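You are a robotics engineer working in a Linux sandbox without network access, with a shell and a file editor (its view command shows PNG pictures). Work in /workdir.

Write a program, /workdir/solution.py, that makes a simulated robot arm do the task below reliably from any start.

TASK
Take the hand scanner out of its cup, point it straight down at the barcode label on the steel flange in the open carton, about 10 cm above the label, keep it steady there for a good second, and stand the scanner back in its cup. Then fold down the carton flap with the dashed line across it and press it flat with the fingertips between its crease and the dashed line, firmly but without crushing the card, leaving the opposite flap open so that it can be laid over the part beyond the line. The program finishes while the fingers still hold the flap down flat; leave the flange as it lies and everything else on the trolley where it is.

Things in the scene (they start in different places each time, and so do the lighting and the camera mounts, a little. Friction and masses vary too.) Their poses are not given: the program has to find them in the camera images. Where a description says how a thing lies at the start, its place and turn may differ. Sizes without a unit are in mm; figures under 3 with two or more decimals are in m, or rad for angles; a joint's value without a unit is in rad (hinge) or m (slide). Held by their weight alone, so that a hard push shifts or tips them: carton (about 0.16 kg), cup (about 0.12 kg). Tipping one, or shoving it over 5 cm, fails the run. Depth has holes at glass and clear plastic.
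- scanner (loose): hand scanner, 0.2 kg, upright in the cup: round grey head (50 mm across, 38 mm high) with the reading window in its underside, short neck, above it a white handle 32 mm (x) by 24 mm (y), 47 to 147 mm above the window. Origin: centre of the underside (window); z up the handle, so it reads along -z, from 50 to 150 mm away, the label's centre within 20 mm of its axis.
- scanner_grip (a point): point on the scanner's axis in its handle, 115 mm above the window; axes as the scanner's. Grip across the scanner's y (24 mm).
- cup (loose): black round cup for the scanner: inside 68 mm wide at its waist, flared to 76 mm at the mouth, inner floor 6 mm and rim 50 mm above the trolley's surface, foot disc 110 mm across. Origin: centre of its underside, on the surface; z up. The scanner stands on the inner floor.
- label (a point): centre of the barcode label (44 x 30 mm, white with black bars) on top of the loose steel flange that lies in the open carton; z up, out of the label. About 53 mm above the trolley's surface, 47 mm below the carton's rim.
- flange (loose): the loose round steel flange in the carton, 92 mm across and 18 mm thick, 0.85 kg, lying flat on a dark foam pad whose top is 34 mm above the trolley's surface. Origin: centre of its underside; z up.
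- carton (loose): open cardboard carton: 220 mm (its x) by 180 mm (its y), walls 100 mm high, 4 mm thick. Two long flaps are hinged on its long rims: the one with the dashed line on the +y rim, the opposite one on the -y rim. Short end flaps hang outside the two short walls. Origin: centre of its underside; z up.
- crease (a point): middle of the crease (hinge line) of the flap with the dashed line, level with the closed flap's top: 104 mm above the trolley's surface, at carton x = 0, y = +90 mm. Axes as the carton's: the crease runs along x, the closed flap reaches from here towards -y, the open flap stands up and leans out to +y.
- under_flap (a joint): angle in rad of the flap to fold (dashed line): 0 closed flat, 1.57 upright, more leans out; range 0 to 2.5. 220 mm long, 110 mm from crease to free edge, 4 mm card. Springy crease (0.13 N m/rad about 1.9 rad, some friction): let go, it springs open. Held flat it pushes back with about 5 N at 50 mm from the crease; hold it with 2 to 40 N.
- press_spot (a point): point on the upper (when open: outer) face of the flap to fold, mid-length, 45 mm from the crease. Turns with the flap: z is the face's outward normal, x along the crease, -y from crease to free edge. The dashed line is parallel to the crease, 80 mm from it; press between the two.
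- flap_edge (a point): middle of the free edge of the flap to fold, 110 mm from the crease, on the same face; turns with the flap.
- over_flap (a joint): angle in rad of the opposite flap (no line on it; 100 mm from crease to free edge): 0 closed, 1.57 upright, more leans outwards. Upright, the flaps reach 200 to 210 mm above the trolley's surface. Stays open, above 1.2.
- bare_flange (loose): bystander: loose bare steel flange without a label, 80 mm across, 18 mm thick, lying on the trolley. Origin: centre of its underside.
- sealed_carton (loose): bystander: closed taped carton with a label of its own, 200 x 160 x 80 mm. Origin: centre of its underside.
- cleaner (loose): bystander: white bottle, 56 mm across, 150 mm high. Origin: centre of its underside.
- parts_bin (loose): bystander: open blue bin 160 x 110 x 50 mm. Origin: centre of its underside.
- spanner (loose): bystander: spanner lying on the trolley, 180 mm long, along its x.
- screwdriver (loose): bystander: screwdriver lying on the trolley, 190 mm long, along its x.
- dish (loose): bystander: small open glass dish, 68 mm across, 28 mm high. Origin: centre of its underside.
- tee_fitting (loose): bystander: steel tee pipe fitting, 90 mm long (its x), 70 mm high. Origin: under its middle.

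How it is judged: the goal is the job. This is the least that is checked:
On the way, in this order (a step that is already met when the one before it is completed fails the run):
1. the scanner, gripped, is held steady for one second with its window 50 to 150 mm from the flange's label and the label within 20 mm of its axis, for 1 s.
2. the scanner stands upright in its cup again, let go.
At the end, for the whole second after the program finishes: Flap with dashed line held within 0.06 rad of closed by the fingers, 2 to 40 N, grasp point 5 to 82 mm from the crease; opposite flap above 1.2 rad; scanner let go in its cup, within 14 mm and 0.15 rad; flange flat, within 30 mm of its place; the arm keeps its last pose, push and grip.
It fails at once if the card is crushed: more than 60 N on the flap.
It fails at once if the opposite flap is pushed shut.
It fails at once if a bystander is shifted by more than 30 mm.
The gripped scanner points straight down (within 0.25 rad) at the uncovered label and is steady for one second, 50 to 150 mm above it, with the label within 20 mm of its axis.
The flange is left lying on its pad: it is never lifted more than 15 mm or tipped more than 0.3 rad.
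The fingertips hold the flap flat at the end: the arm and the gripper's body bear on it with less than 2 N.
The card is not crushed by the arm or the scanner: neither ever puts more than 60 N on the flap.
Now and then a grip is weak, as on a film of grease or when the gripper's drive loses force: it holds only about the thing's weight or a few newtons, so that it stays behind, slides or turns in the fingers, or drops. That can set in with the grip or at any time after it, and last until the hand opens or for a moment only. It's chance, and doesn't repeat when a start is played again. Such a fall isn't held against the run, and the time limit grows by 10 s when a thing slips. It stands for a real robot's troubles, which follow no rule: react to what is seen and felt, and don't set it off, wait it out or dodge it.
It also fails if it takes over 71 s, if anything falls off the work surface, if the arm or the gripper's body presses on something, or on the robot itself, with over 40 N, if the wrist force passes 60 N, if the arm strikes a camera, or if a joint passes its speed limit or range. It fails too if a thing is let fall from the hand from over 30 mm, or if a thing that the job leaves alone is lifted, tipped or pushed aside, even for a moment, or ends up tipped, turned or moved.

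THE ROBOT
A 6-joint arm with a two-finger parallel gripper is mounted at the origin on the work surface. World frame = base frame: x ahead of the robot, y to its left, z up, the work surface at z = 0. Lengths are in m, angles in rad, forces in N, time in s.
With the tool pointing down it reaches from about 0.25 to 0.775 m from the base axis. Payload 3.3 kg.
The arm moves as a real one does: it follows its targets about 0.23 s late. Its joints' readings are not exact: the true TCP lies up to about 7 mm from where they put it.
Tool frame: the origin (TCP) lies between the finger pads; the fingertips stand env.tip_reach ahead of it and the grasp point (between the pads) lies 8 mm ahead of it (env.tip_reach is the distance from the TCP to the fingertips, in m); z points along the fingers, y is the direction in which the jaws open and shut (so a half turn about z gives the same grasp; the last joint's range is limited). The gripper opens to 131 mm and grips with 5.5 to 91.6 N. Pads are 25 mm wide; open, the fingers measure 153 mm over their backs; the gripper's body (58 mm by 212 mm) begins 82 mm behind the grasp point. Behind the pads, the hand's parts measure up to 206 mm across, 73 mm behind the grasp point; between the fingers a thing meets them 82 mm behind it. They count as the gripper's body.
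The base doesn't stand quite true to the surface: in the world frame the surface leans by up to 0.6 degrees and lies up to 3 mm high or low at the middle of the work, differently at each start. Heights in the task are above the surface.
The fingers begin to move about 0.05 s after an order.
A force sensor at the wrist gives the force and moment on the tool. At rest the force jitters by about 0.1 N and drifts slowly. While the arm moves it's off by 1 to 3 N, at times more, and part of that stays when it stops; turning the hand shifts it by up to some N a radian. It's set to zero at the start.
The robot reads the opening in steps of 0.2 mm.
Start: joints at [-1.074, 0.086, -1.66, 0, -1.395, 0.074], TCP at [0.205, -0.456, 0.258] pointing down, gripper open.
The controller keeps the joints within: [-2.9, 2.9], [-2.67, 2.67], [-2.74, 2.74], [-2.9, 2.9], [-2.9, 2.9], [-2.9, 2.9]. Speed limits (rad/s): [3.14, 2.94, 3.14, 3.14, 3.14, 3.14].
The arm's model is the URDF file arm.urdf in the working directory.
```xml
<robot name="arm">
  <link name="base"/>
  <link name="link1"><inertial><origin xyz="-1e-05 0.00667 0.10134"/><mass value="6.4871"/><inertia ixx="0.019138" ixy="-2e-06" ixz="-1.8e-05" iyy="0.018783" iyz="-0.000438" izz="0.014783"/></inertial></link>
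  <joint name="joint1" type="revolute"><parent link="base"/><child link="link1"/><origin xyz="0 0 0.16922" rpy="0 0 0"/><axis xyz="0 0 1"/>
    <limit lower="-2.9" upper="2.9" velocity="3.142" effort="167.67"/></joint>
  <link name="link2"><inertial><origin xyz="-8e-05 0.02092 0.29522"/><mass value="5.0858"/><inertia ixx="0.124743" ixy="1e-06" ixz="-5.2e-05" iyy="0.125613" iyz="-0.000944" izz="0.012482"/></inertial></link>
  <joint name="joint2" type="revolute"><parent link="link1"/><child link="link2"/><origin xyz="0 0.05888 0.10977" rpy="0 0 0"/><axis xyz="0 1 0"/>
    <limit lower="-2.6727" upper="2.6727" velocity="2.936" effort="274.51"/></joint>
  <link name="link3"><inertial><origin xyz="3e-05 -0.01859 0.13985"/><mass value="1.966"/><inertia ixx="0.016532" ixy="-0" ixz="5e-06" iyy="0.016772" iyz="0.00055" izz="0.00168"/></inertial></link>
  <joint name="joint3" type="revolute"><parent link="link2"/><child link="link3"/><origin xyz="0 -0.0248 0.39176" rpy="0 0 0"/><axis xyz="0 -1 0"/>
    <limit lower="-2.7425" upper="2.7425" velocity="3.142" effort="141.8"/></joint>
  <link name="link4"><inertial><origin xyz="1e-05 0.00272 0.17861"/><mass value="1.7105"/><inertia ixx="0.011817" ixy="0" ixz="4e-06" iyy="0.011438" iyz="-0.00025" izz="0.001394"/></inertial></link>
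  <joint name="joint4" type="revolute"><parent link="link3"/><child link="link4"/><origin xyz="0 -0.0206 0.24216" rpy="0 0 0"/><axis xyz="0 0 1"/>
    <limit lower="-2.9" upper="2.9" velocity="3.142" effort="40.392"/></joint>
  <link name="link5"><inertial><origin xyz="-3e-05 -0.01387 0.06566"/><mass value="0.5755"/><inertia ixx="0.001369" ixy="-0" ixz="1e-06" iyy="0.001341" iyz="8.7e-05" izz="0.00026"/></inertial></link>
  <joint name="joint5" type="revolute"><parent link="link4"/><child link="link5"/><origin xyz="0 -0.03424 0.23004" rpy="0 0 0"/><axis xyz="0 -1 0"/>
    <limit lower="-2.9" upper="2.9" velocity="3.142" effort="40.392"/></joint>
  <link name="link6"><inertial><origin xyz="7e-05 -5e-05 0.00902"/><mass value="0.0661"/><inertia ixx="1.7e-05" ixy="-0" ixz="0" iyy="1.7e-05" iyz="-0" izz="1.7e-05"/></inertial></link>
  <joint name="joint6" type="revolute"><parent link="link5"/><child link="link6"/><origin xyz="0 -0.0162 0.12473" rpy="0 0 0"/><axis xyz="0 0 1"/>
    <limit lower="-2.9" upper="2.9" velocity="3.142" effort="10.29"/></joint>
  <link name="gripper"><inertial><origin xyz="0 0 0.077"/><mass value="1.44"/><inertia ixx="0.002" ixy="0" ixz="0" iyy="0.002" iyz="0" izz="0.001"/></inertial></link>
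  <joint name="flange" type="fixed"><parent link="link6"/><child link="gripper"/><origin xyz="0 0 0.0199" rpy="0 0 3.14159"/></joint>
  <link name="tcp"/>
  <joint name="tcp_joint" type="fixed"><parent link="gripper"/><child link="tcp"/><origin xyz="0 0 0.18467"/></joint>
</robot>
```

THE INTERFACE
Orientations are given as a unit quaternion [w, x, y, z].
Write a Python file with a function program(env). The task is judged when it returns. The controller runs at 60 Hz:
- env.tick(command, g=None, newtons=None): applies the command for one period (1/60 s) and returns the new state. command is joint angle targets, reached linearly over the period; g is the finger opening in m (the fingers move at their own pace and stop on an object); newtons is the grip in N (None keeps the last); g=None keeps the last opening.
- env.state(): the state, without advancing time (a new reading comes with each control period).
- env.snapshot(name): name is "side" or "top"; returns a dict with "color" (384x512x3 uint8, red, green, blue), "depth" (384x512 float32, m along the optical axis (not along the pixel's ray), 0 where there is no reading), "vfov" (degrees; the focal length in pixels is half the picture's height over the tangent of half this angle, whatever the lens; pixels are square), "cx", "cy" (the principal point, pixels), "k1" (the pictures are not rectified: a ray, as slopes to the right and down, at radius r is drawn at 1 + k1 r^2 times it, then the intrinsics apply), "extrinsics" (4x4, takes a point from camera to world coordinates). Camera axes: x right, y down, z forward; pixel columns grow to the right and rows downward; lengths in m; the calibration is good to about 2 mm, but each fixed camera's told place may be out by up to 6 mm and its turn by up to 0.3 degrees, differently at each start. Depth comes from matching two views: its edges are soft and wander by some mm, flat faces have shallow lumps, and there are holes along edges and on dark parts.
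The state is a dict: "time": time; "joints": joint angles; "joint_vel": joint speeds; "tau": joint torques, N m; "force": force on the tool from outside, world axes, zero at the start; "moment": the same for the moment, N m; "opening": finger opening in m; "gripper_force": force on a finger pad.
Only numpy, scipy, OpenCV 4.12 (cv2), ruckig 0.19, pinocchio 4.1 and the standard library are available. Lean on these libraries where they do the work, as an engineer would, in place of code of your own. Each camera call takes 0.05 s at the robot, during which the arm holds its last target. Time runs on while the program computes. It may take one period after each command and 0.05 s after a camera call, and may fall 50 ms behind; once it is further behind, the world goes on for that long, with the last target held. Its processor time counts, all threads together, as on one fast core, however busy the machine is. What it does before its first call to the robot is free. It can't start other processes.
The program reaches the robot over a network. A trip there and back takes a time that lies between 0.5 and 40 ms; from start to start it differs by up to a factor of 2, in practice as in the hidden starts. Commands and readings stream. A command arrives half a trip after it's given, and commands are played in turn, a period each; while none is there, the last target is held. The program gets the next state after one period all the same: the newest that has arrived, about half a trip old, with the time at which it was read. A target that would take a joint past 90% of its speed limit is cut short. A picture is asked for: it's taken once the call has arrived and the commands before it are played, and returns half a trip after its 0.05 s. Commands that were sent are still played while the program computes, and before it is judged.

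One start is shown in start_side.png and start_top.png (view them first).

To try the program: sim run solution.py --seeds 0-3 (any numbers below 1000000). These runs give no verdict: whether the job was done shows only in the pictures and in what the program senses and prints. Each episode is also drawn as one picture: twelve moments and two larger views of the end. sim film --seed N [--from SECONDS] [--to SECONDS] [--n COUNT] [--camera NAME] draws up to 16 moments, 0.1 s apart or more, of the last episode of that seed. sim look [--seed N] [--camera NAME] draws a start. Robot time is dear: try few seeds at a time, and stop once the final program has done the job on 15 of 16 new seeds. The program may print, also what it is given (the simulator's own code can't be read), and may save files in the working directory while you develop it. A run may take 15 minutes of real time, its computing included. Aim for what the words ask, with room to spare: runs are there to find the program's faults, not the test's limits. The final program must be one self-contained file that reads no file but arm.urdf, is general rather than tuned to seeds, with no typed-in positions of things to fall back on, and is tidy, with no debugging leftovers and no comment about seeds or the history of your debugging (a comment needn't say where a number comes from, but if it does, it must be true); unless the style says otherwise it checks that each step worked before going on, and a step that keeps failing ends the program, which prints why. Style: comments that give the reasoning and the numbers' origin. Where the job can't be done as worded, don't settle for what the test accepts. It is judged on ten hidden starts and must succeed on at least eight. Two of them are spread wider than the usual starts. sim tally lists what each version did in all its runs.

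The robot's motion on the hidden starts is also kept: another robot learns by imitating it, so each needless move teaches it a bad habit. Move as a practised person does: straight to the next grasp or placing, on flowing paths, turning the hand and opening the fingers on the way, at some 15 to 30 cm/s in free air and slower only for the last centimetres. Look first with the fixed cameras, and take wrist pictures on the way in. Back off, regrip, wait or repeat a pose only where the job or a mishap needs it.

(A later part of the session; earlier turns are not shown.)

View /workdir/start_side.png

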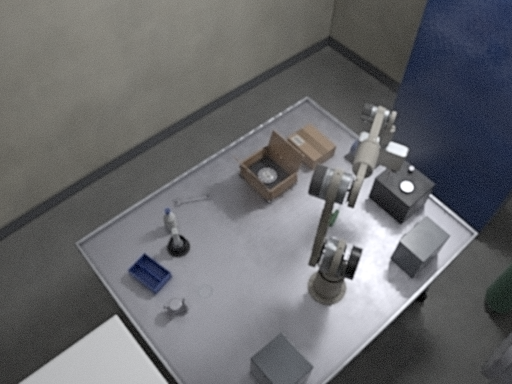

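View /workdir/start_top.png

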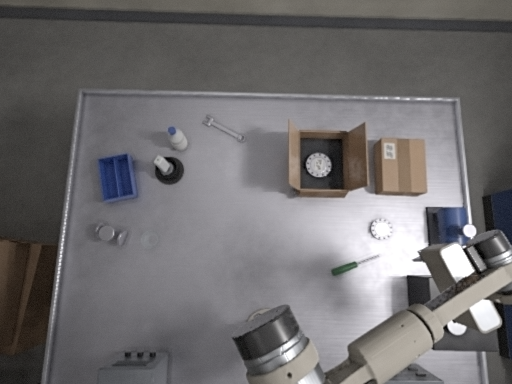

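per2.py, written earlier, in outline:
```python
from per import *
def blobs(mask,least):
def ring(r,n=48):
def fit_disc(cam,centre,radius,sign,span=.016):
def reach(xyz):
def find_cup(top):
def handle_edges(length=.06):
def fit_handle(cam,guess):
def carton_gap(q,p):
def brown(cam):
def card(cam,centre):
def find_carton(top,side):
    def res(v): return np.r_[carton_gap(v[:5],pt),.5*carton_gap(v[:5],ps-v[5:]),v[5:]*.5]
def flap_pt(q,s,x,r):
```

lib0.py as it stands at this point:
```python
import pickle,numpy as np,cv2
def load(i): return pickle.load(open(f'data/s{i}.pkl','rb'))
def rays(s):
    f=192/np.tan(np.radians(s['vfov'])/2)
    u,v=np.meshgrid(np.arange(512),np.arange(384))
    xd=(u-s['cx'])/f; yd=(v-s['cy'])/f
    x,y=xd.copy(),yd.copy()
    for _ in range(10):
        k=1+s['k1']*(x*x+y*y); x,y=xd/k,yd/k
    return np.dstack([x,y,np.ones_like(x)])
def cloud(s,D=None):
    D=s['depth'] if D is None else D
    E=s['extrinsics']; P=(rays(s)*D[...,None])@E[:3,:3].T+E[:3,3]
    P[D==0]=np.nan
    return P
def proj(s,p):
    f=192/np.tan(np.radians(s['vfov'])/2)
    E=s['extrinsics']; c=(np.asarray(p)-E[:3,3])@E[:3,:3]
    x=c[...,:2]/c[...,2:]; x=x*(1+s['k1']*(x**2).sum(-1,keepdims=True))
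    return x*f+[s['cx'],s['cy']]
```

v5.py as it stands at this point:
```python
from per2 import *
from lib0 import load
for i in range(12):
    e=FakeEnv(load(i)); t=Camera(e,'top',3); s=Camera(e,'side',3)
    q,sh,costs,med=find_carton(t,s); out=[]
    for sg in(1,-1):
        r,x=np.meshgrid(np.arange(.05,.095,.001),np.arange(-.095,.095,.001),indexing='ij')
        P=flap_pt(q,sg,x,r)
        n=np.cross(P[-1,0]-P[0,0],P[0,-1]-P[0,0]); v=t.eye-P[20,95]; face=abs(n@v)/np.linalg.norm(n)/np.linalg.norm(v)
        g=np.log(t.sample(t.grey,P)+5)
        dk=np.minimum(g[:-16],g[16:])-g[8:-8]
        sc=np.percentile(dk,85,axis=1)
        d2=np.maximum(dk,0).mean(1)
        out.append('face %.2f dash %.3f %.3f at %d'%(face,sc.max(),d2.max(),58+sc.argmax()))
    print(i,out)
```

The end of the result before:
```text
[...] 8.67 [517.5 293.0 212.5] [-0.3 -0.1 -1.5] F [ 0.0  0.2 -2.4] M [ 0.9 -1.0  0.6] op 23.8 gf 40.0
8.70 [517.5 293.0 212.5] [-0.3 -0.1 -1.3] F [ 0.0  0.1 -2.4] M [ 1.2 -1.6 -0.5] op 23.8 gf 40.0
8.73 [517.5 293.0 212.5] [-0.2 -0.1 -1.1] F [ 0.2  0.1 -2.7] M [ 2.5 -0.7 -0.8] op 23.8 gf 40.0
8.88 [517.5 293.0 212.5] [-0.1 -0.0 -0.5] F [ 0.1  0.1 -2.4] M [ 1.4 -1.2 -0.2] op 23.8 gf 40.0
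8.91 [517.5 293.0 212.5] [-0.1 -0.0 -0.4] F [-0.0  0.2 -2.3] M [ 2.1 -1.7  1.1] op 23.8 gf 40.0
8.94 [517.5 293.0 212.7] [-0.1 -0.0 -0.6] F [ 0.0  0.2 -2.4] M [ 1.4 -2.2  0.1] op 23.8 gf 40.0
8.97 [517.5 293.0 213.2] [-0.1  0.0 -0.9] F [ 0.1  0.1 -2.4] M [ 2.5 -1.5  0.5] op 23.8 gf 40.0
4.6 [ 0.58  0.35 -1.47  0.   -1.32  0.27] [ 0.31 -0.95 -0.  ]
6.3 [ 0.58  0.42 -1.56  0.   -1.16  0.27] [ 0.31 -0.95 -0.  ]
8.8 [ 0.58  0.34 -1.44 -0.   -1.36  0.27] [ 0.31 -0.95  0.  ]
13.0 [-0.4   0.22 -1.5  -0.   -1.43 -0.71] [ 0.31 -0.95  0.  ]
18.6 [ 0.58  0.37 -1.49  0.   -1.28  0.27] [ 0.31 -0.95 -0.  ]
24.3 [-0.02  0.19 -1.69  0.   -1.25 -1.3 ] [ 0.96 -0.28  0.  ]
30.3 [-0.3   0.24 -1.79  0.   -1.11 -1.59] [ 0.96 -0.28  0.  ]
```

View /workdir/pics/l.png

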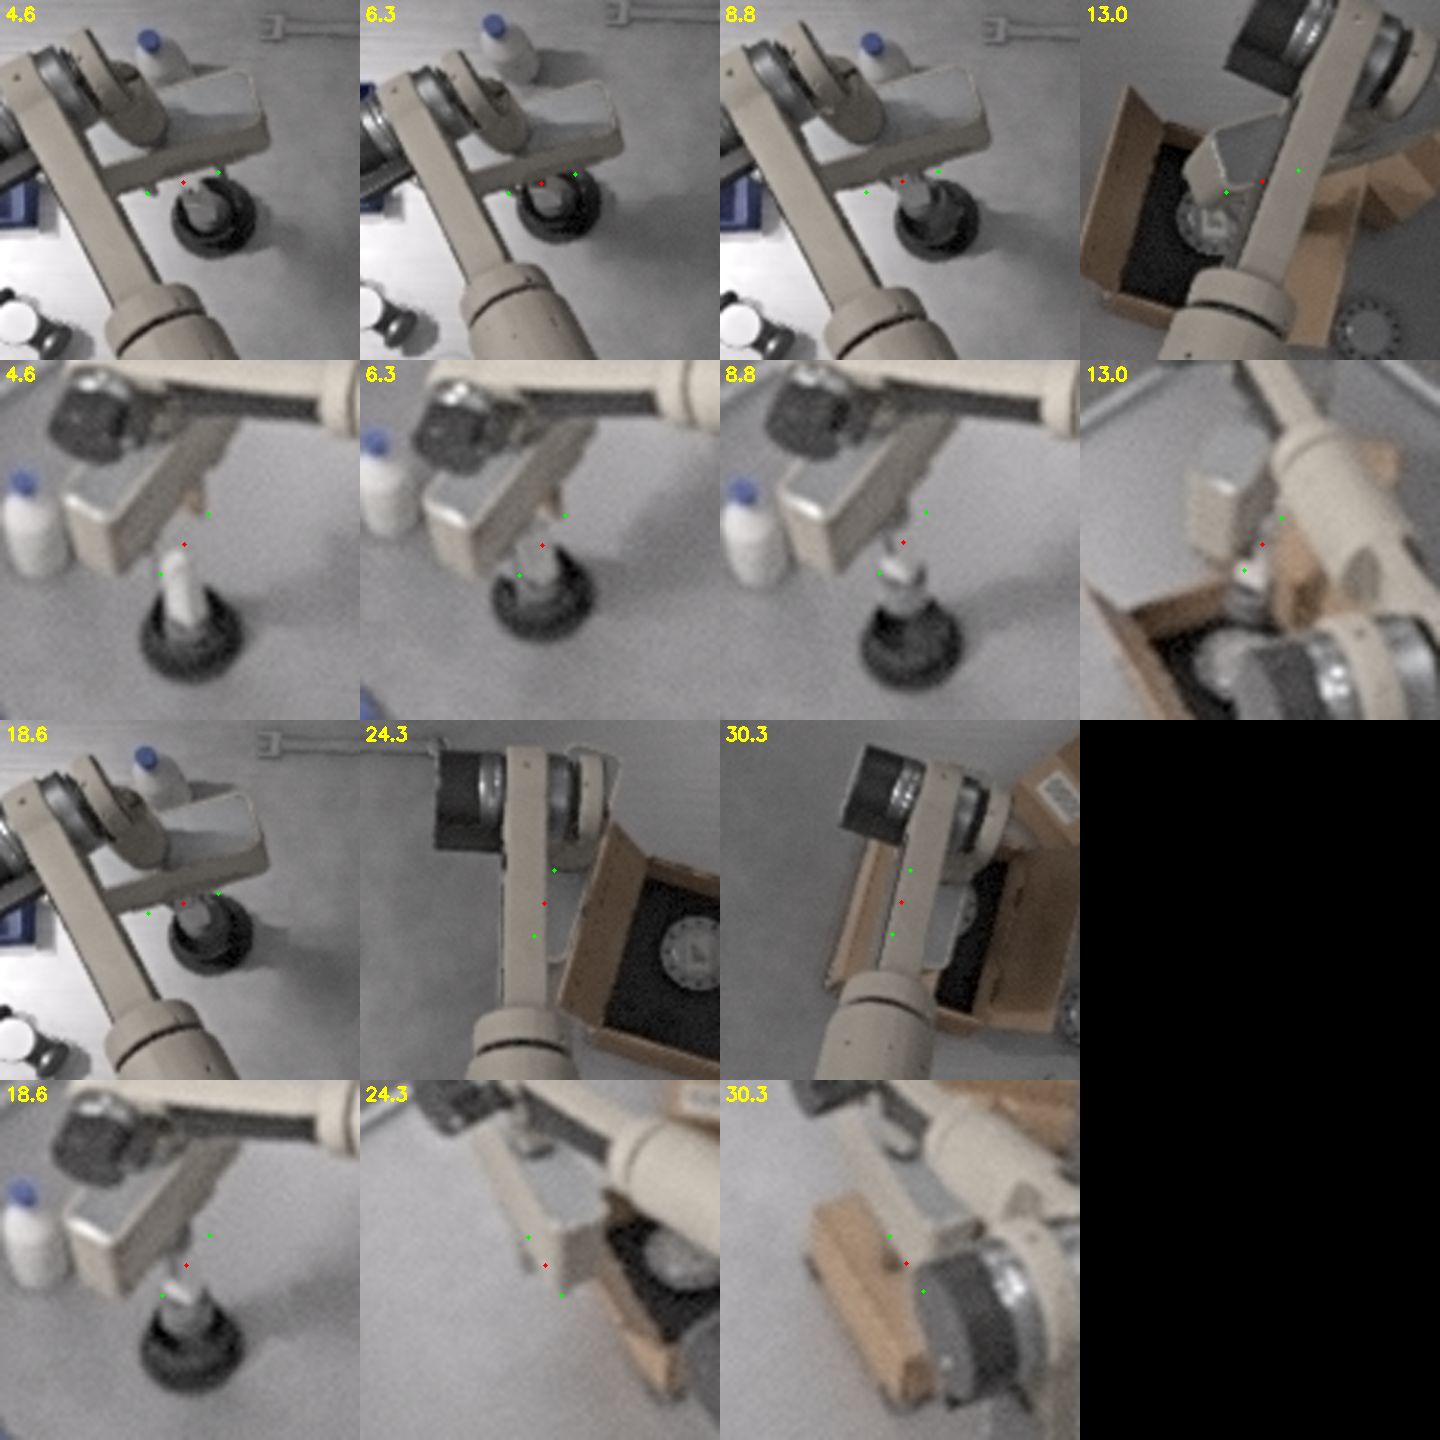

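```bash
cd /workdir; cat > v5.py <<'E'
from per2 import *
from lib0 import load
ims=[]
for i in range(12):
    e=FakeEnv(load(i)); t=Camera(e,'top',3); s=Camera(e,'side',3)
    q,sh,costs,med=find_carton(t,s); out=[]
    for sg in(1,-1):
        r,x=np.meshgrid(np.arange(.05,.095,.001),np.arange(-.1,.1,.001),indexing='ij')
        P=flap_pt(q,sg,x,r)
        n=np.cross(P[-1,0]-P[0,0],P[0,-1]-P[0,0]); v=t.eye-P[20,95]; face=abs(n@v)/np.linalg.norm(n)/np.linalg.norm(v)
        g=np.log(t.sample(t.grey,P)+5)
        dk=(g[:-16]+g[16:])/2-g[8:-8]
        per=np.arange(10,30,.25); F=abs((dk-dk.mean(1,keepdims=True))@np.exp(2j*np.pi*np.arange(200)[:,None]/per))/100
        k=np.unravel_index(F.argmax(),F.shape)
        # fine-scale
        L=cv2.GaussianBlur(g,(0,0),4)-cv2.GaussianBlur(g,(0,0),1.5); pk=np.percentile(L,85,axis=1)[8:-8]
        out.append('face %.2f amp %.3f per %.1f at %d  amp14 %.3f| %.3f/%.3f'%(face,F.max(),per[k[1]],58+k[0],F[:,(per>13.5)&(per<15)].max(),pk.max(),np.median(pk)))
    print(i,out)
E
python3 v5.py
```

```text
0 ['face 0.62 amp 0.040 per 20.2 at 75  amp14 0.010| 0.040/0.004', 'face 0.48 amp 0.015 per 11.0 at 86  amp14 0.006| 0.005/0.004']
1 ['face 0.06 amp 0.008 per 13.8 at 59  amp14 0.008| 0.017/0.014', 'face 0.56 amp 0.006 per 24.5 at 86  amp14 0.003| 0.007/0.002']
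2 ['face 0.49 amp 0.032 per 20.0 at 73  amp14 0.012| 0.033/0.010', 'face 0.71 amp 0.010 per 14.2 at 82  amp14 0.010| 0.006/0.003']
3 ['face 0.21 amp 0.007 per 20.8 at 60  amp14 0.003| 0.015/0.000', 'face 0.67 amp 0.007 per 29.8 at 85  amp14 0.002| 0.008/0.003']
4 ['face 0.55 amp 0.048 per 20.0 at 73  amp14 0.010| 0.048/0.003', 'face 0.72 amp 0.012 per 22.5 at 86  amp14 0.010| 0.026/0.003']
5 ['face 0.33 amp 0.034 per 25.0 at 66  amp14 0.007| 0.035/0.026', 'face 0.50 amp 0.012 per 29.8 at 86  amp14 0.003| 0.005/0.004']
6 ['face 0.03 amp 0.007 per 28.2 at 58  amp14 0.006| 0.015/0.014', 'face 0.43 amp 0.012 per 23.8 at 86  amp14 0.005| 0.039/0.012']
7 ['face 0.56 amp 0.037 per 17.0 at 71  amp14 0.005| 0.039/0.006', 'face 0.67 amp 0.020 per 21.0 at 83  amp14 0.003| 0.011/0.003']
8 ['face 0.22 amp 0.027 per 18.2 at 86  amp14 0.007| 0.015/0.009', 'face 0.62 amp 0.034 per 15.8 at 85  amp14 0.009| 0.036/0.005']
9 ['face 0.19 amp 0.032 per 15.5 at 61  amp14 0.029| 0.023/0.007', 'face 0.69 amp 0.009 per 12.8 at 83  amp14 0.005| 0.006/0.003']
10 ['face 0.16 amp 0.012 per 13.2 at 63  amp14 0.009| 0.017/0.012', 'face 0.64 amp 0.013 per 29.8 at 85  amp14 0.010| 0.010/0.003']
11 ['face 0.46 amp 0.033 per 20.0 at 71  amp14 0.005| 0.035/0.007', 'face 0.53 amp 0.034 per 12.5 at 85  amp14 0.011| 0.057/0.011']
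```

```bash
cd /workdir; cat > a_head.py <<'E'
"""Scan the flange's label with the hand scanner, stand the scanner back in its cup,
then fold the carton's dashed flap down and hold it flat.

Units are m, rad, N and s. Positions are kept as (x, y, height above the trolley's
surface); Camera and Arm convert from and to the world frame, in which the surface leans.
A hand pose is the grasp point (between the pads) and the tool's rotation matrix.
"""
import cv2
import numpy as np
import pinocchio as pin
from scipy.ndimage import uniform_filter1d
from scipy.optimize import least_squares, minimize

cv2.setNumThreads(1)

# ---- Sizes from the task description ----
DT = 1 / 60
GRASP_AHEAD = 0.008                 # grasp point ahead of the TCP
PAD_WIDTH = 0.025
HEAD_RADIUS, HEAD_HEIGHT = 0.025, 0.038
HANDLE_X, HANDLE_Y = 0.032, 0.024
HANDLE_START, SCANNER_LENGTH = 0.047, 0.147
CUP_FOOT_RADIUS, CUP_FLOOR, CUP_RIM = 0.055, 0.006, 0.050
FLANGE_RADIUS, FOAM_HEIGHT, LABEL_HEIGHT = 0.046, 0.034, 0.053
CARTON_X, CARTON_Y, CARTON_RIM = 0.110, 0.090, 0.100     # half length, half width, height
CARD, CREASE_HEIGHT, FLAP_WIDTH, DASHED_LINE = 0.004, 0.104, 0.110, 0.080
TALLEST = CREASE_HEIGHT + FLAP_WIDTH                     # an upright flap tops all else
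SCAN_RANGE = 0.100

# ---- Choices ----
GRIP_AT = 0.105        # above the window: pads well on the handle, the hand's body above the bottle
GRIP_OPENING = 0.070   # 23 mm a side, for up to 12 mm of camera error and 7 mm of arm error
CARRY_GRIP = 40.0      # twenty times the scanner's weight
SET_DOWN_GRIP = 10.0   # a scanner that lands early slides in the pads and spares the wrist
PRESS_AT = 0.042       # the middle of the strip between crease and dashed line
PRESS_FORCE = 15.0     # three times the crease's push, a quarter of what crushes the card
FAST, NEAR = 0.28, 0.12

UP = np.array([0.0, 0.0, 1.0])


class Failure(Exception):
    """A step cannot be done; the message says why."""


def rot_z(angle):
    c, s = np.cos(angle), np.sin(angle)
    return np.array([[c, -s, 0.0], [s, c, 0.0], [0.0, 0.0, 1.0]])


def at_height(point, height):
    return np.array([point[0], point[1], height])


def unit(v):
    return v / np.linalg.norm(v)


def ring(radius, n=48):
    a = np.arange(n) * 2 * np.pi / n
    return radius * np.column_stack([np.cos(a), np.sin(a), np.zeros(n)])


E
cat > b_see.py <<'E'
# ======================================================================== seeing

class Camera:
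    """A fixed camera and its latest picture: rgb, grey, brown and a point per pixel (xyz)."""

    def __init__(self, env, name, frames):
        self.env, self.name = env, name
        shots = [env.snapshot(name) for _ in range(frames)]
        shot = shots[0]
        self.focal = len(shot["depth"]) / 2 / np.tan(np.radians(shot["vfov"]) / 2)
        self.centre, self.k1 = np.array([shot["cx"], shot["cy"]]), shot["k1"]
        self.axes, self.eye = shot["extrinsics"][:3, :3], shot["extrinsics"][:3, 3]
        rows, cols = np.indices(shot["depth"].shape)
        drawn = slopes = (np.dstack([cols, rows]) - self.centre) / self.focal
        for _ in range(4):          # the lens law, inverted by fixed-point iteration
            slopes = drawn / (1 + self.k1 * (slopes ** 2).sum(-1, keepdims=True))
        self.rays = np.dstack([slopes, np.ones(rows.shape)]) @ self.axes.T

        # Heights are taken from the surface as this camera sees it, which cancels the
        # camera's own error in height and tilt. The surface also gives the white balance.
        self.plane, self.balance = np.zeros(3), np.ones(3, np.float32)
        self._develop(shots)
        low = (self.in_reach() & (abs(self.xyz[..., 2]) < 0.04))[::3, ::3]
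        points = self.xyz[::3, ::3][low]
        design, flat = np.column_stack([points[:, :2], np.ones(len(points))]), slice(None)
        for _ in range(5):
            self.plane = np.linalg.lstsq(design[flat], points[flat, 2], rcond=None)[0]
            error = abs(points[:, 2] - design @ self.plane)
            flat = error < 3.5 * np.median(error)
        steel = np.median(self.rgb[::3, ::3][low][flat], axis=0)
        self.balance, self.steel_grey = steel.mean() / steel, steel.mean()
        self._develop(shots)

    def look(self, frames=1):
        self._develop([self.env.snapshot(self.name) for _ in range(frames)])

    def _develop(self, shots):
        self.rgb = np.mean([s["color"] for s in shots], axis=0, dtype=np.float32) * self.balance
        red, green, blue = cv2.split(self.rgb)
        self.grey = (red + green + blue) / 3
        self.brown = (red - blue) / (red + blue + 10)       # steel 0, card above 0.12
        total = sum(s["depth"] for s in shots)
        count = sum((s["depth"] > 0).astype(np.float32) for s in shots)
        self.depth = np.where(count > 0, total / np.maximum(count, 1), np.nan)
        self.xyz = self.rays * self.depth[..., None] + self.eye
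        self.xyz[..., 2] -= self._surface(self.xyz)

    def _surface(self, p):
        return p[..., 0] * self.plane[0] + p[..., 1] * self.plane[1] + self.plane[2]

    def in_reach(self):
        radius = np.hypot(self.xyz[..., 0], self.xyz[..., 1])
        return (self.xyz[..., 0] > 0.1) & (radius > 0.2) & (radius < 0.85)

    def pixel(self, points):
        local = (points + self._surface(points)[..., None] * UP - self.eye) @ self.axes
        slopes = local[..., :2] / local[..., 2:]
        return slopes * (1 + self.k1 * (slopes ** 2).sum(-1, keepdims=True)) * self.focal + self.centre

    def sample(self, image, points):
        """The values of a one-channel image where a row or a grid of points is drawn."""
        uv = self.pixel(points).astype(np.float32)
        values = cv2.remap(image, uv.reshape(-1, uv.shape[-2], 2), None, cv2.INTER_LINEAR,
                           borderMode=cv2.BORDER_REPLICATE)
        return values.reshape(uv.shape[:-1])


def level_grid(centre, half, step):
    x, y = np.meshgrid(*[np.arange(-half, half + step / 2, step)] * 2, indexing="ij")
    return centre + np.dstack([x, y, np.zeros_like(x)])


def blobs(mask, least):
    """Connected parts of a mask with at least so many pixels, largest first."""
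    _, labels, stats, _ = cv2.connectedComponentsWithStats(mask.astype(np.uint8))
    area = stats[:, cv2.CC_STAT_AREA]
    return [labels == k for k in np.argsort(-area) if k and area[k] >= least]


def fit_disc(cam, guess, radius, bright):
    """Centre of a level disc from its outline, and the share of the outline that was seen.

    Outlines come from the colour picture, as the depth's edges wander by some mm."""
    centre, spokes, log_grey = guess.copy(), ring(1.0), np.log(cam.grey + 10)
    for span in (0.016, 0.007):
        radii = np.arange(radius - span, radius + span, 0.0005)
        profile = cam.sample(log_grey, centre + spokes[:, None] * radii[:, None])
        slope = np.gradient(uniform_filter1d(profile, 7, axis=1), axis=1) * (-1 if bright else 1)
        strong = slope.max(1) >= 0.3 * np.percentile(slope.max(1), 75)
        if strong.sum() < 6:
            return centre, 0.0
        edge = centre[:2] + spokes[strong, :2] * radii[slope.argmax(1)[strong], None]
        fit = least_squares(lambda v: np.linalg.norm(edge - v[:2], axis=1) - v[2],
                            [*centre[:2], radius], loss="cauchy", f_scale=0.001)
        centre[:2] = fit.x[:2]
    return centre, (abs(fit.fun) < 0.002).sum() / len(spokes)


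def find_cup(top):
    """The cup, and roughly the top of the handle in it. The bottle is as tall as the
    scanner, but only the scanner has a black foot round it."""
    height, found = top.xyz[..., 2], []
    for blob in blobs((abs(height - CUP_FLOOR - SCANNER_LENGTH) < 0.018) & top.in_reach(), 15):
        foot = at_height(np.median(top.xyz[blob], axis=0), CUP_FLOOR / 2)
        inside, outside = (np.median(top.sample(top.grey, foot + ring(r))) for r in (0.04, 0.075))
        if blob.sum() < 400 and inside < 0.75 * outside:
            cup, seen = fit_disc(top, foot, CUP_FOOT_RADIUS, bright=False)
            if seen > 0.4:
                found.append((inside / outside, cup, at_height(foot, CUP_FLOOR + SCANNER_LENGTH)))
    if not found:
        raise Failure("no scanner standing in a cup is to be seen")
    return min(found, key=lambda f: f[0])[1:]


def fit_handle(top, guess, cup):
    """Centre of the top of an upright handle, and the direction of its long side.

    The top is only some 8 by 11 pixels and may be as bright as the steel, so it is fitted by
    drawing it: surface, cup, head and each face get the grey that best explains the picture."""
    # A dark dot on the top marks the axis: the spot that is most darker than all round it.
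    grid = level_grid(guess, 0.016, 0.0005)
    grey = top.sample(top.grey, grid)
    radius = np.hypot(*np.indices((33, 33)) - 16) * 0.0005
    darkness = cv2.erode(grey, ((radius > 0.005) & (radius < 0.008)).astype(np.uint8)) - grey
    inner = np.s_[14:-14, 14:-14]
    dot = grid[inner].reshape(-1, 3)[darkness[inner].argmax()]

    half, fine, regions = 12, 4, 7
    size = 2 * half + 1
    corner = np.round(top.pixel(dot)).astype(int) - half
    row, col = (np.indices((size, size)) - half).reshape(2, -1) / half
    weight = np.exp(-2 * (row ** 2 + col ** 2))
    seen = top.grey[corner[1]:corner[1] + size, corner[0]:corner[0] + size].ravel() * weight
    outline = np.array([[1, 1, 0], [-1, 1, 0], [-1, -1, 0], [1, -1, 0]]) * [HANDLE_X / 2, HANDLE_Y / 2, 0]

    def paint(canvas, points, region):
        uv = (top.pixel(points) - corner + 0.5) * fine - 0.5
        cv2.fillConvexPoly(canvas, cv2.convexHull(np.round(uv * 16).astype(np.int32)), region, shift=4)

    backdrop = np.zeros((size * fine, size * fine), np.uint8)
    paint(backdrop, np.vstack([cup + ring(CUP_FOOT_RADIUS), at_height(cup, CUP_RIM) + ring(0.04)]), 1)
    paint(backdrop, dot - (SCANNER_LENGTH - HEAD_HEIGHT) * UP + ring(HEAD_RADIUS), 2)

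    def misfit(v):
        centre, canvas = dot + [v[0], v[1], 0], backdrop.copy()
        corners = centre + outline @ rot_z(v[2]).T
        for k, (a, b) in enumerate(zip(corners, np.roll(corners, 1, axis=0))):
            if ((a + b) / 2 - centre) @ (top.eye - a) > 0:
                drop = (SCANNER_LENGTH - HANDLE_START) * UP
                paint(canvas, np.array([a, b, a - drop, b - drop]), 3 + k % 2)
        paint(canvas, corners, 5)
        paint(canvas, centre + ring(0.003, 8), 6)
        cover = cv2.resize(np.eye(regions, dtype=np.float32)[canvas], (size, size), interpolation=cv2.INTER_AREA)
        cover = cv2.GaussianBlur(cover, (0, 0), 0.7).reshape(-1, regions)
        design = np.column_stack([cover, cover[:, 0] * row, cover[:, 0] * col]) * weight[:, None]
        greys = np.linalg.solve(design.T @ design + 1e-4 * np.eye(regions + 2), design.T @ seen)
        return np.sum((design @ greys - seen) ** 2)

    start = np.array(min(([0, 0, yaw] for yaw in np.arange(24) * np.pi / 24), key=misfit))
    simplex = np.vstack([start, start + np.diag([0.001, 0.001, 0.08])])
    v = minimize(misfit, start, method="Nelder-Mead", options={"initial_simplex": simplex, "maxfev": 40}).x
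    return dot + [v[0], v[1], 0], v[2]


class Carton:
    """The open carton's pose, with the dashed flap on its +y side, and the flaps' angles."""

    def __init__(self, top, side):
        height = top.xyz[..., 2]
        foam = ((top.grey < 0.6 * top.steel_grey) & (abs(top.brown) < 0.12)
                & (abs(height - FOAM_HEIGHT) < 0.012) & top.in_reach())
        pads = blobs(cv2.morphologyEx(foam.astype(np.uint8), cv2.MORPH_CLOSE, np.ones((3, 3), np.uint8)), 300)
        if not pads:
            raise Failure("the open carton's foam pad is not to be seen")
        middle, _, degrees = cv2.minAreaRect(top.xyz[pads[0] & foam][:, :2].astype(np.float32))

        # Walls and flaps are fitted to the card-coloured points of both cameras; a flap that
        # one sees edge on, the other sees from its face. The side camera may be out by a shift.
        from_top, from_side = self._card(top, middle), self._card(side, middle)
        few = np.vstack([from_top[::5], from_side[::5]])
        scale = [0.01, 0.01, 0.1, 0.1, 0.1]
        rough = min((least_squares(self._distance, [*middle, np.radians(degrees) + turn, 1.9, 1.9], args=(few,),
                                   loss="cauchy", f_scale=0.01, x_scale=scale, max_nfev=15)
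                     for turn in (0, np.pi / 2)), key=lambda f: f.cost)
        fit = least_squares(lambda v: np.concatenate([self._distance(v[:5], from_top),
                                                      self._distance(v[:5], from_side - v[5:]) / 2, v[5:] / 2]),
                            [*rough.x, 0, 0, 0], loss="cauchy", f_scale=0.004,
                            x_scale=scale + [0.01] * 3, max_nfev=15)
        if np.median(fit.fun[:len(from_top)]) > 0.006:      # good fits leave about 2 mm
            raise Failure("what is seen does not fit the open carton")
        self.origin, self.axes = at_height(fit.x, 0.0), rot_z(fit.x[2])
        self.angle = {1: fit.x[3] % (2 * np.pi), -1: fit.x[4] % (2 * np.pi)}
        self.side_shift = at_height(fit.x[5:], 0.0)
        if self._dashes(top, -1) > self._dashes(top, 1):
            self.axes = self.axes @ rot_z(np.pi)
            self.angle = {1: self.angle[-1], -1: self.angle[1]}

    @staticmethod
    def _card(cam, middle):
        card = (cam.brown > 0.12) & np.isfinite(cam.depth)
        p = cam.xyz[cv2.erode(card.astype(np.uint8), np.ones((2, 2), np.uint8)) > 0][::2]
        return p[(p[:, 2] > 0.045) & (p[:, 2] < TALLEST + 0.015) & (np.linalg.norm(p[:, :2] - middle, axis=1) < 0.22)]

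    @staticmethod
    def _distance(v, points):
        """From points to the nearest wall or flap; v = x, y, yaw and the two flaps' angles."""
        x, y, z = ((points - at_height(v, 0.0)) @ rot_z(v[2])).T
        past_x, past_y, past_z = (np.maximum(d, 0) for d in (abs(x) - CARTON_X, abs(y) - CARTON_Y, z - CARTON_RIM))
        squares = [(abs(y) - CARTON_Y + CARD / 2) ** 2 + past_x ** 2 + past_z ** 2,
                   (abs(x) - CARTON_X) ** 2 + past_y ** 2 + past_z ** 2]
        for sign, angle in ((1, v[3]), (-1, v[4])):
            out, up = sign * y - CARTON_Y, z - CREASE_HEIGHT
            along = up * np.sin(angle) - out * np.cos(angle)
            off = out * np.sin(angle) + up * np.cos(angle) + CARD / 2
            squares.append(off ** 2 + past_x ** 2 + (along - np.clip(along, 0, 0.105)) ** 2)
        return np.sqrt(np.min(squares, axis=0))

    def on_flap(self, sign, x, r, angle=None):
        """Points on the flap of the sign's side, x along its crease and r from it."""
        angle = self.angle[sign] if angle is None else angle
        x, r = np.broadcast_arrays(x, r)
        local = np.stack([x, sign * (CARTON_Y - r * np.cos(angle)), CREASE_HEIGHT + r * np.sin(angle)], axis=-1)
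        return self.origin + local @ self.axes.T

    def _dashes(self, top, sign):
        """Evidence for the dashed line: above 0 seen, below 0 plain card, 0 if seen edge on.

        Measured in the top camera's pictures: the dashes repeat about every 20 mm with a
        contrast of 3 % or more, and the fitted flap puts them 66 to 75 mm from the crease."""
        x = np.arange(-0.1, 0.1, 0.001)
        grid = self.on_flap(sign, x, np.arange(0.054, 0.0865, 0.001)[:, None])
        normal = unit(np.cross(grid[-1, 0] - grid[0, 0], self.axes[:, 0]))
        if abs(normal @ unit(top.eye - grid.mean((0, 1)))) < 0.3:
            return 0.0
        grey = np.log(top.sample(top.grey, grid) + 5)
        line = (grey[:-16] + grey[16:]) / 2 - grey[8:-8]
        waves = np.exp(2j * np.pi * x[:, None] / np.arange(0.017, 0.0251, 0.00025))
        return abs((line - line.mean(1, keepdims=True)) @ waves).max() * 2 / len(x) - 0.022


def find_label(top, carton):
    """The label lies in the middle of the flange: the bright disc on the carton's dark foam."""
    step = 0.003
    grid = level_grid(at_height(carton.origin, LABEL_HEIGHT), 0.14, step)
    grey = np.log(top.sample(top.grey, grid) + 10)
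    grey[top.sample(top.brown, grid) > 0.1] = np.percentile(grey, 10)       # card counts as dark
    radius = np.hypot(*np.indices((41, 41)) - 20) * step
    disc, rim = radius < FLANGE_RADIUS - 0.002, abs(radius - FLANGE_RADIUS - 0.007) < 0.005
    score = cv2.filter2D(grey, -1, (disc / disc.sum() - rim / rim.sum()).astype(np.float32))
    room = np.array([CARTON_X, CARTON_Y]) - FLANGE_RADIUS + 0.005
    score[(abs((grid - carton.origin) @ carton.axes)[..., :2] > room).any(-1)] = -np.inf
    label, seen = fit_disc(top, grid.reshape(-1, 3)[score.argmax()], FLANGE_RADIUS, bright=True)
    if seen < 0.4:
        raise Failure("the flange is not to be seen in the carton")
    return label


E
cat > c_move.py <<'E'
# ======================================================================== moving

def timed_path(points, speeds, rounding):
    """Positions, one a period, along a polyline with rounded corners, and for each how many
    corners lie behind it. speeds has a limit for each leg; the path starts and ends at rest.

    rounding gives for each corner how far before and after it the curve may reach."""
    points = np.array(points)
    legs = np.diff(points, axis=0)
    lengths = np.linalg.norm(legs, axis=1) + 1e-9
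    t = np.linspace(0, 1, 21)[:, None]
    curve, passed = [points[:1]], [[0]]
    for i, (before, after) in enumerate(rounding):
        a = points[i + 1] - legs[i] * min(before / lengths[i], 1.0 if i == 0 else 0.5)
        b = points[i + 1] + legs[i + 1] * min(after / lengths[i + 1], 1.0 if i == len(legs) - 2 else 0.5)
        curve.append((1 - t) ** 2 * a + 2 * t * (1 - t) * points[i + 1] + t ** 2 * b)
        passed.append(i + t[:, 0])
    curve, passed = np.vstack(curve + [points[-1:]]), np.concatenate(passed + [[len(legs) - 1]])
    arc = np.cumsum([0, *np.linalg.norm(np.diff(curve, axis=0), axis=1) + 1e-9])

    s = np.linspace(0, arc[-1], max(9, int(arc[-1] / 0.002)))
    speed = np.interp(np.interp(s, arc, passed), np.arange(len(legs)), speeds)
    speed[[0, -1]] = 0
    gain = 2 * 0.8 * s                  # v^2 = 2 a s, at a gentle 0.8 m/s^2
    square = np.minimum(np.minimum.accumulate(speed ** 2 - gain) + gain,
                        np.minimum.accumulate((speed ** 2 + gain)[::-1])[::-1] - gain)
    speed = np.sqrt(np.maximum(square, 0))
    times = np.cumsum([0, *2 * np.diff(s) / (speed[1:] + speed[:-1])])
    # A moving average over nine periods limits the jerk.
    s = uniform_filter1d(np.interp(np.arange(-3 * DT, times[-1] + 5 * DT, DT), times, s), 9, mode="nearest")
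    return np.column_stack([np.interp(s, arc, c) for c in curve.T]), np.interp(s, arc, passed)


def ease(u):
    u = np.clip(u, 0, 1)
    return u * u * (3 - 2 * u)


class Arm:
    """Streams hand poses to the robot. p, R, q and opening are the last ones commanded."""

    def __init__(self, env):
        self.env = env
        self.model = pin.buildModelFromUrdf("arm.urdf")
        self.data, self.tcp = self.model.createData(), self.model.getFrameId("tcp")
        self.tip = env.tip_reach - GRASP_AHEAD      # fingertips ahead of the grasp point
        self.state = env.state()
        self.q, self.opening = np.array(self.state["joints"]), self.state["opening"]
        self.set_surface(np.zeros(2), np.zeros(3))

    def set_surface(self, slope, middle):
        self.surface = lambda p: slope @ (p[:2] - middle[:2]) * UP
        self.p, self.R = self.forward(self.q)

    def forward(self, q):
        pin.framesForwardKinematics(self.model, self.data, q)
        tcp = self.data.oMf[self.tcp]
        p = tcp.translation + GRASP_AHEAD * tcp.rotation[:, 2]
        return p - self.surface(p), tcp.rotation.copy()

    def inverse(self, p, R, q, rounds=2):
        """Damped Newton steps from q, so the arm keeps its posture."""
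        for _ in range(rounds):
            p0, R0 = self.forward(q)
            error = np.concatenate([p - p0 - GRASP_AHEAD * (R[:, 2] - R0[:, 2]), pin.log3(R @ R0.T)])
            J = pin.computeFrameJacobian(self.model, self.data, q, self.tcp, pin.LOCAL_WORLD_ALIGNED)
            q = q + J.T @ np.linalg.solve(J @ J.T + 1e-5 * np.eye(6), error)
        return q

    def pointing_down(self, p, jaw):
        """The tool pointing down at p with its jaws along a level direction: of the two half
        turns, the one that leaves the last joint nearer the middle of its range."""
        outward = np.cross(UP, unit(at_height(p, 0.0)))
        jaw = unit(at_height(jaw, 0.0))
        jaw = -jaw if jaw @ outward > 0 else jaw
        return np.column_stack([np.cross(jaw, -UP), jaw, -UP])

    @property
    def where(self):
        return self.forward(np.array(self.state["joints"]))[0]

    @property
    def force(self):
        return np.array(self.state["force"])

    def step(self, p=None, R=None, opening=None, newtons=None):
        if p is not None:
            self.p, self.R = p, self.R if R is None else R
            self.q = self.inverse(self.p, self.R, self.q)
        if opening is not None:
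            self.opening = opening
        self.state = self.env.tick(self.q, opening, newtons)

    def wait(self, seconds, until=lambda: False):
        """Hold the target; True if `until` came true first."""
        for _ in range(round(seconds / DT)):
            if until():
                return True
            self.step()
        return False

    def settle(self, within=0.003, until=lambda: False):
        """Let the lagging arm catch up with its target."""
        self.wait(0.6, lambda: until() or np.linalg.norm(self.where - self.p) < within)

    def glide(self, points, speeds, rounding=(), R=None, opening=None, span=None, until=lambda: False):
        """Follow a rounded path, turning to R and moving the fingers on the way (between the
        two corner counts in span, if given). True if `until` came true and stopped it."""
        path, passed = timed_path([self.p, *points], speeds, rounding)
        first, last = (0, len(path) - 1) if span is None else np.searchsorted(passed, span)
        R0, opening0 = self.R, self.opening
        turn = np.zeros(3) if R is None else pin.log3(R @ R0.T)
        for i, p in enumerate(path):
            u = ease((i - first) / max(last - first, 1))
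            self.step(p, pin.exp3(u * turn) @ R0, None if opening is None else opening0 + u * (opening - opening0))
            if until():
                return True
        return False

    def stop_here(self):
        """Drop the lead that the target has on the arm, so that it pushes no further."""
        self.step(self.where)


E
cat > d_job.py <<'E'
# ======================================================================== the job
class Job:
    def __init__(self, env):
        self.arm = Arm(env)
        self.top, self.side = top, side = Camera(env, "top", 3), Camera(env, "side", 1)
        self.cup, handle = find_cup(top)
        self.handle, self.yaw = fit_handle(top, handle, self.cup)
        self.carton = Carton(top, side)
        self.label = find_label(top, self.carton)
        self.shift = 0.27 * self.carton.side_shift
        self.arm.set_surface(top.plane[:2], (self.cup + self.label) / 2)
        print('cup',self.cup.round(3),'handle',(self.handle-self.cup).round(4),round(np.degrees(self.yaw)),'carton',self.carton.origin.round(3),self.carton.axes[:2,1].round(2),np.round(list(self.carton.angle.values()),2),'dash %.3f %.3f'%(self.carton._dashes(top,1),self.carton._dashes(top,-1)),'shift',self.shift.round(4))
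    def run(self):
        arm=self.arm
        G=at_height(self.handle,CUP_FLOOR+GRIP_AT)+self.shift
        arm.glide([at_height(G,.27),G],[FAST,.15],[(.15,.085)],arm.pointing_down(G,rot_z(self.yaw)[:,1]),GRIP_OPENING,(0,.6))
        arm.settle()
        arm.step(opening=0.,newtons=CARRY_GRIP); arm.wait(.6,lambda:arm.state['gripper_force']>30); arm.wait(.1)
        print('grip %.4f %.1f'%(arm.state['opening'],arm.state['gripper_force']))
        weak=[]
        def lost():
            if arm.state['gripper_force']<36: weak.append((round(arm.state['time'],2),round(arm.state['gripper_force'],1)))
            return arm.state['opening']<.015
        S=at_height(self.label,LABEL_HEIGHT+SCAN_RANGE+GRIP_AT)+self.shift; H=TALLEST+.04+GRIP_AT
        def drop():
            print('LOST',arm.where.round(3),weak[:30],len(weak)); arm.wait(1); self.top.look(); self.side.look()
            arm.glide([at_height(arm.p,.36),np.array([.3,-.35,.33])],[FAST,FAST],[(.1,.1)]); arm.wait(.5); self.top.look(3); self.side.look()
        if arm.glide([at_height(G,H),at_height(S,H),S],[.22,FAST,.18],[(.15,.12),(.07,.08)],until=lost): return drop()
        arm.settle(); self.side.look()
        if arm.wait(1.3,lost): return drop()
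        if arm.glide([at_height(S,H),at_height(G,H),G+.055*UP,G+.01*UP,G],[.22,FAST,.2,.08,.03],[(.08,.07),(.12,.12),(.02,.01),(.005,.005)],until=lost): return drop()
        arm.settle(.001)
        print('set',arm.force.round(1),weak[:30],len(weak))
def program(env):
    Job(env).run()
E
cat > mk.sh <<'E'
cat a_head.py b_see.py c_move.py d_job.py > solution.py; cat solution.py wrap.py > dev.py
E
sh mk.sh; sim run dev.py --seeds 6-21 | grep -v -e drawn -e printed:
```

```text
seed 6: ran (16.32 s, 0.3 s of it while the program computed)
  peaks (forces smoothed over 0.04 s; joint_speed as a share of its limit): {'wrist_N': 5.1, 'joint_speed': 0.28}
    [0.0] cup [0.422 0.351 0.003] handle [-0.0034  0.0023  0.15  ] 27 carton [ 0.619 -0.149  0.   ] [0.08 1.  ] [1.84 1.79] dash 0.000 -0.014 shift [0.0017 0.0014 0.    ]
    [5.3] grip 0.0238 40.0
    [15.0] set [-1.2 -0.4 -1.7] [] 0
    logs/5d2c2e.pkl
seed 7: ran (16.68 s, 0.31 s of it while the program computed)
  peaks (forces smoothed over 0.04 s; joint_speed as a share of its limit): {'wrist_N': 5.67, 'joint_speed': 0.25}
    [0.0] cup [0.547 0.387 0.003] handle [-0.0009 -0.001   0.15  ] 2 carton [ 0.618 -0.168  0.   ] [0.19 0.98] [2.2  2.14] dash 0.015 -0.019 shift [0.001  0.0013 0.    ]
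    [5.6] grip 0.0238 40.0
    [15.4] set [-0.4  0.1 -2.1] [] 0
    logs/d85648.pkl
seed 8: ran (16.16 s, 0.29 s of it while the program computed)
  peaks (forces smoothed over 0.04 s; joint_speed as a share of its limit): {'wrist_N': 4.92, 'joint_speed': 0.26}
    [0.0] cup [0.491 0.421 0.003] handle [-0.0023 -0.0039  0.15  ] 171 carton [ 0.506 -0.065  0.   ] [-0.2   0.98] [1.85 2.  ] dash 0.000 -0.014 shift [-0.0027 -0.0005  0.    ]
    [5.6] grip 0.0238 39.9
    [14.9] set [ 0.7 -0.  -1.9] [(5.7, 31.8), (5.72, 28.4), (5.73, 26.8), (5.75, 26.1), (5.77, 25.8), (5.78, 25.6), (5.8, 25.5), (5.82, 25.5), (5.83, 25.5), (5.85, 25.5), (5.87, 25.4), (5.88, 25.4), (5.9, 25.4), (5.92, 25.4), (5.93, 25.4), (5.95, 25.4), (5.97, 25.4), (5.98, 25.4), (6.0, 25.4), (6.02, 25.4), (6.03, 25.4), (6.05, 25.4), (6.07, 25.4), (6.08, 25.4), (6.1, 25.4), (6.12, 25.4), (6.13, 25.4), (6.15, 25.4), (6.17, 25.4), (6.18, 25.4)] 521
    logs/40c335.pkl
seed 9: ran (14.42 s, 0.24 s of it while the program computed)
  peaks (forces smoothed over 0.04 s; joint_speed as a share of its limit): {'wrist_N': 8.4, 'joint_speed': 0.24}
    [0.0] cup [0.499 0.203 0.003] handle [-0.0035  0.0028  0.15  ] 27 carton [ 0.613 -0.115  0.   ] [-0.19  0.98] [1.89 2.05] dash 0.000 -0.019 shift [-0.0025  0.0044  0.    ]
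    [4.9] grip 0.0238 39.9
    [13.1] set [-0.5  0.2 -1.7] [] 0
    logs/cf50f9.pkl
seed 10: ran (16.47 s, 0.27 s of it while the program computed)
  peaks (forces smoothed over 0.04 s; joint_speed as a share of its limit): {'wrist_N': 7.08, 'joint_speed': 0.29}
    [0.0] cup [0.404 0.352 0.003] handle [0.0011 0.0002 0.15  ] 42 carton [ 0.607 -0.178  0.   ] [0.25 0.97] [1.77 2.07] dash 0.000 -0.017 shift [-0.0001  0.0031  0.    ]
    [5.3] grip 0.0238 40.0
    [15.2] set [ 0.4 -0.5 -1.9] [] 0
    logs/365ac8.pkl
seed 11: ran (15.76 s, 0.13 s of it while the program computed)
  peaks (forces smoothed over 0.04 s; joint_speed as a share of its limit): {'wrist_N': 8.68, 'joint_speed': 0.24}
    [0.0] cup [0.526 0.316 0.003] handle [ 0.0019 -0.0004  0.15  ] 30 carton [ 0.557 -0.15   0.   ] [0.33 0.94] [2.04 1.97] dash 0.011 -0.013 shift [0.004 0.001 0.   ]
    [5.2] grip 0.0240 39.3
    [14.5] set [ 0.4  0.2 -1.8] [] 0
    logs/7fa6f8.pkl
seed 12: ran (15.57 s, 0.42 s of it while the program computed)
  peaks (forces smoothed over 0.04 s; joint_speed as a share of its limit): {'wrist_N': 6.48, 'joint_speed': 0.24}
    [0.0] cup [0.588 0.406 0.003] handle [-0.0026 -0.0016  0.15  ] 9 carton [0.54  0.036 0.   ] [0.23 0.97] [1.95 2.17] dash 0.008 -0.015 shift [0.0003 0.0005 0.    ]
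    [5.8] grip 0.0246 39.0
    [14.3] set [-0.1 -0.2 -1.5] [] 0
    logs/11c538.pkl
seed 13: ran (16.12 s, 0.27 s of it while the program computed)
  peaks (forces smoothed over 0.04 s; joint_speed as a share of its limit): {'wrist_N': 6.36, 'joint_speed': 0.25}
    [0.0] cup [0.559 0.425 0.003] handle [-0.0016  0.0007  0.15  ] 168 carton [ 0.497 -0.047  0.   ] [0.16 0.99] [1.96 1.76] dash 0.007 -0.004 shift [-0.0035 -0.0011  0.    ]
    [5.7] grip 0.0240 39.6
    [14.8] set [ 0.4 -0.9  1. ] [] 0
    logs/1f3b20.pkl
seed 14: ran (16.15 s, 0.23 s of it while the program computed)
  peaks (forces smoothed over 0.04 s; joint_speed as a share of its limit): {'wrist_N': 6.55, 'joint_speed': 0.29}
    [0.0] cup [0.412 0.402 0.003] handle [0.0008 0.001  0.15  ] -2 carton [ 0.527 -0.09   0.   ] [-0.25  0.97] [1.84 2.02] dash 0.000 -0.011 shift [-0.0014  0.0005  0.    ]
    [5.4] grip 0.0238 39.8
    [14.8] set [ 0.2  0.  -2.7] [] 0
    logs/11e142.pkl
seed 15: ran (17.06 s, 0.14 s of it while the program computed)
  peaks (forces smoothed over 0.04 s; joint_speed as a share of its limit): {'wrist_N': 6.73, 'joint_speed': 0.27}
    [0.0] cup [0.471 0.466 0.003] handle [ 0.0008 -0.0006  0.15  ] 43 carton [ 0.598 -0.109  0.   ] [0.31 0.95] [1.84 1.83] dash -0.004 -0.015 shift [-0.0021 -0.0014  0.    ]
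    [5.6] grip 0.0238 39.9
    [15.8] set [-0.5 -0.3 -2.1] [] 0
    logs/5e690d.pkl
seed 16: ran (15.4 s, 0.3 s of it while the program computed)
  peaks (forces smoothed over 0.04 s; joint_speed as a share of its limit): {'wrist_N': 5.38, 'joint_speed': 0.26}
    [0.0] cup [0.472 0.373 0.003] handle [-0.0013  0.0021  0.15  ] 47 carton [ 0.434 -0.018  0.   ] [0.11 0.99] [2.02 1.82] dash 0.007 -0.012 shift [ 0.0038 -0.0008  0.    ]
    [5.4] grip 0.0238 40.0
    [14.1] set [ 0.4  0.6 -1.6] [] 0
    logs/473693.pkl
seed 17: ran (14.49 s, 0.29 s of it while the program computed)
  peaks (forces smoothed over 0.04 s; joint_speed as a share of its limit): {'wrist_N': 9.96, 'joint_speed': 0.27}
    [0.0] cup [0.415 0.213 0.003] handle [-0.0033  0.0026  0.15  ] 138 carton [ 0.538 -0.119  0.   ] [0.09 1.  ] [1.99 2.01] dash -0.002 -0.019 shift [-0.0005 -0.0002  0.    ]
    [4.9] grip 0.0238 39.8
    [13.2] set [-0.1  0.1 -2. ] [] 0
    logs/9d5de5.pkl
seed 18: ran (15.63 s, 0.21 s of it while the program computed)
  peaks (forces smoothed over 0.04 s; joint_speed as a share of its limit): {'wrist_N': 9.38, 'joint_speed': 0.26}
    [0.0] cup [0.471 0.315 0.003] handle [-0.0002  0.0006  0.15  ] 138 carton [ 0.474 -0.153  0.   ] [0.28 0.96] [2.07 2.05] dash 0.007 -0.018 shift [-0.0001  0.0007  0.    ]
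    [5.2] grip 0.0240 39.3
    [14.3] set [ 0.1 -0.4 -1.9] [] 0
    logs/ae9ae9.pkl
seed 19: ran (16.46 s, 0.22 s of it while the program computed)
  peaks (forces smoothed over 0.04 s; joint_speed as a share of its limit): {'wrist_N': 5.86, 'joint_speed': 0.24}
    [0.0] cup [0.553 0.368 0.003] handle [-0.0005 -0.0005  0.15  ] 24 carton [ 0.551 -0.172  0.   ] [-0.29 -0.96] [1.93 1.91] dash -0.009 -0.013 shift [ 0.0018 -0.0008  0.    ]
    [5.4] grip 0.0266 37.3
    [15.2] set [ 0.   0.2 -2.5] [] 0
    logs/345e9c.pkl
seed 20: ran (15.77 s, 0.31 s of it while the program computed)
  peaks (forces smoothed over 0.04 s; joint_speed as a share of its limit): {'wrist_N': 5.01, 'joint_speed': 0.27}
    [0.0] cup [0.463 0.373 0.003] handle [-0.002  -0.0019  0.15  ] 30 carton [ 0.512 -0.089  0.   ] [-0.03  1.  ] [2.11 1.71] dash 0.009 -0.010 shift [0.0028 0.0002 0.    ]
    [5.4] grip 0.0238 40.0
    [14.5] set [-0.5 -1.  -2.1] [] 0
    logs/fab628.pkl
seed 21: ran (17.1 s, 0.23 s of it while the program computed)
  peaks (forces smoothed over 0.04 s; joint_speed as a share of its limit): {'wrist_N': 5.68, 'joint_speed': 0.25}
    [0.0] cup [0.554 0.413 0.003] handle [ 0.0055 -0.0005  0.15  ] 34 carton [ 0.612 -0.212  0.   ] [0.27 0.96] [1.82 1.79] dash 0.000 -0.015 shift [-0.0032 -0.0014  0.    ]
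    [5.6] grip 0.0260 37.9
    [15.8] set [-0.1  0.2 -1.8] [] 0
    logs/47bd94.pkl
16 run
```

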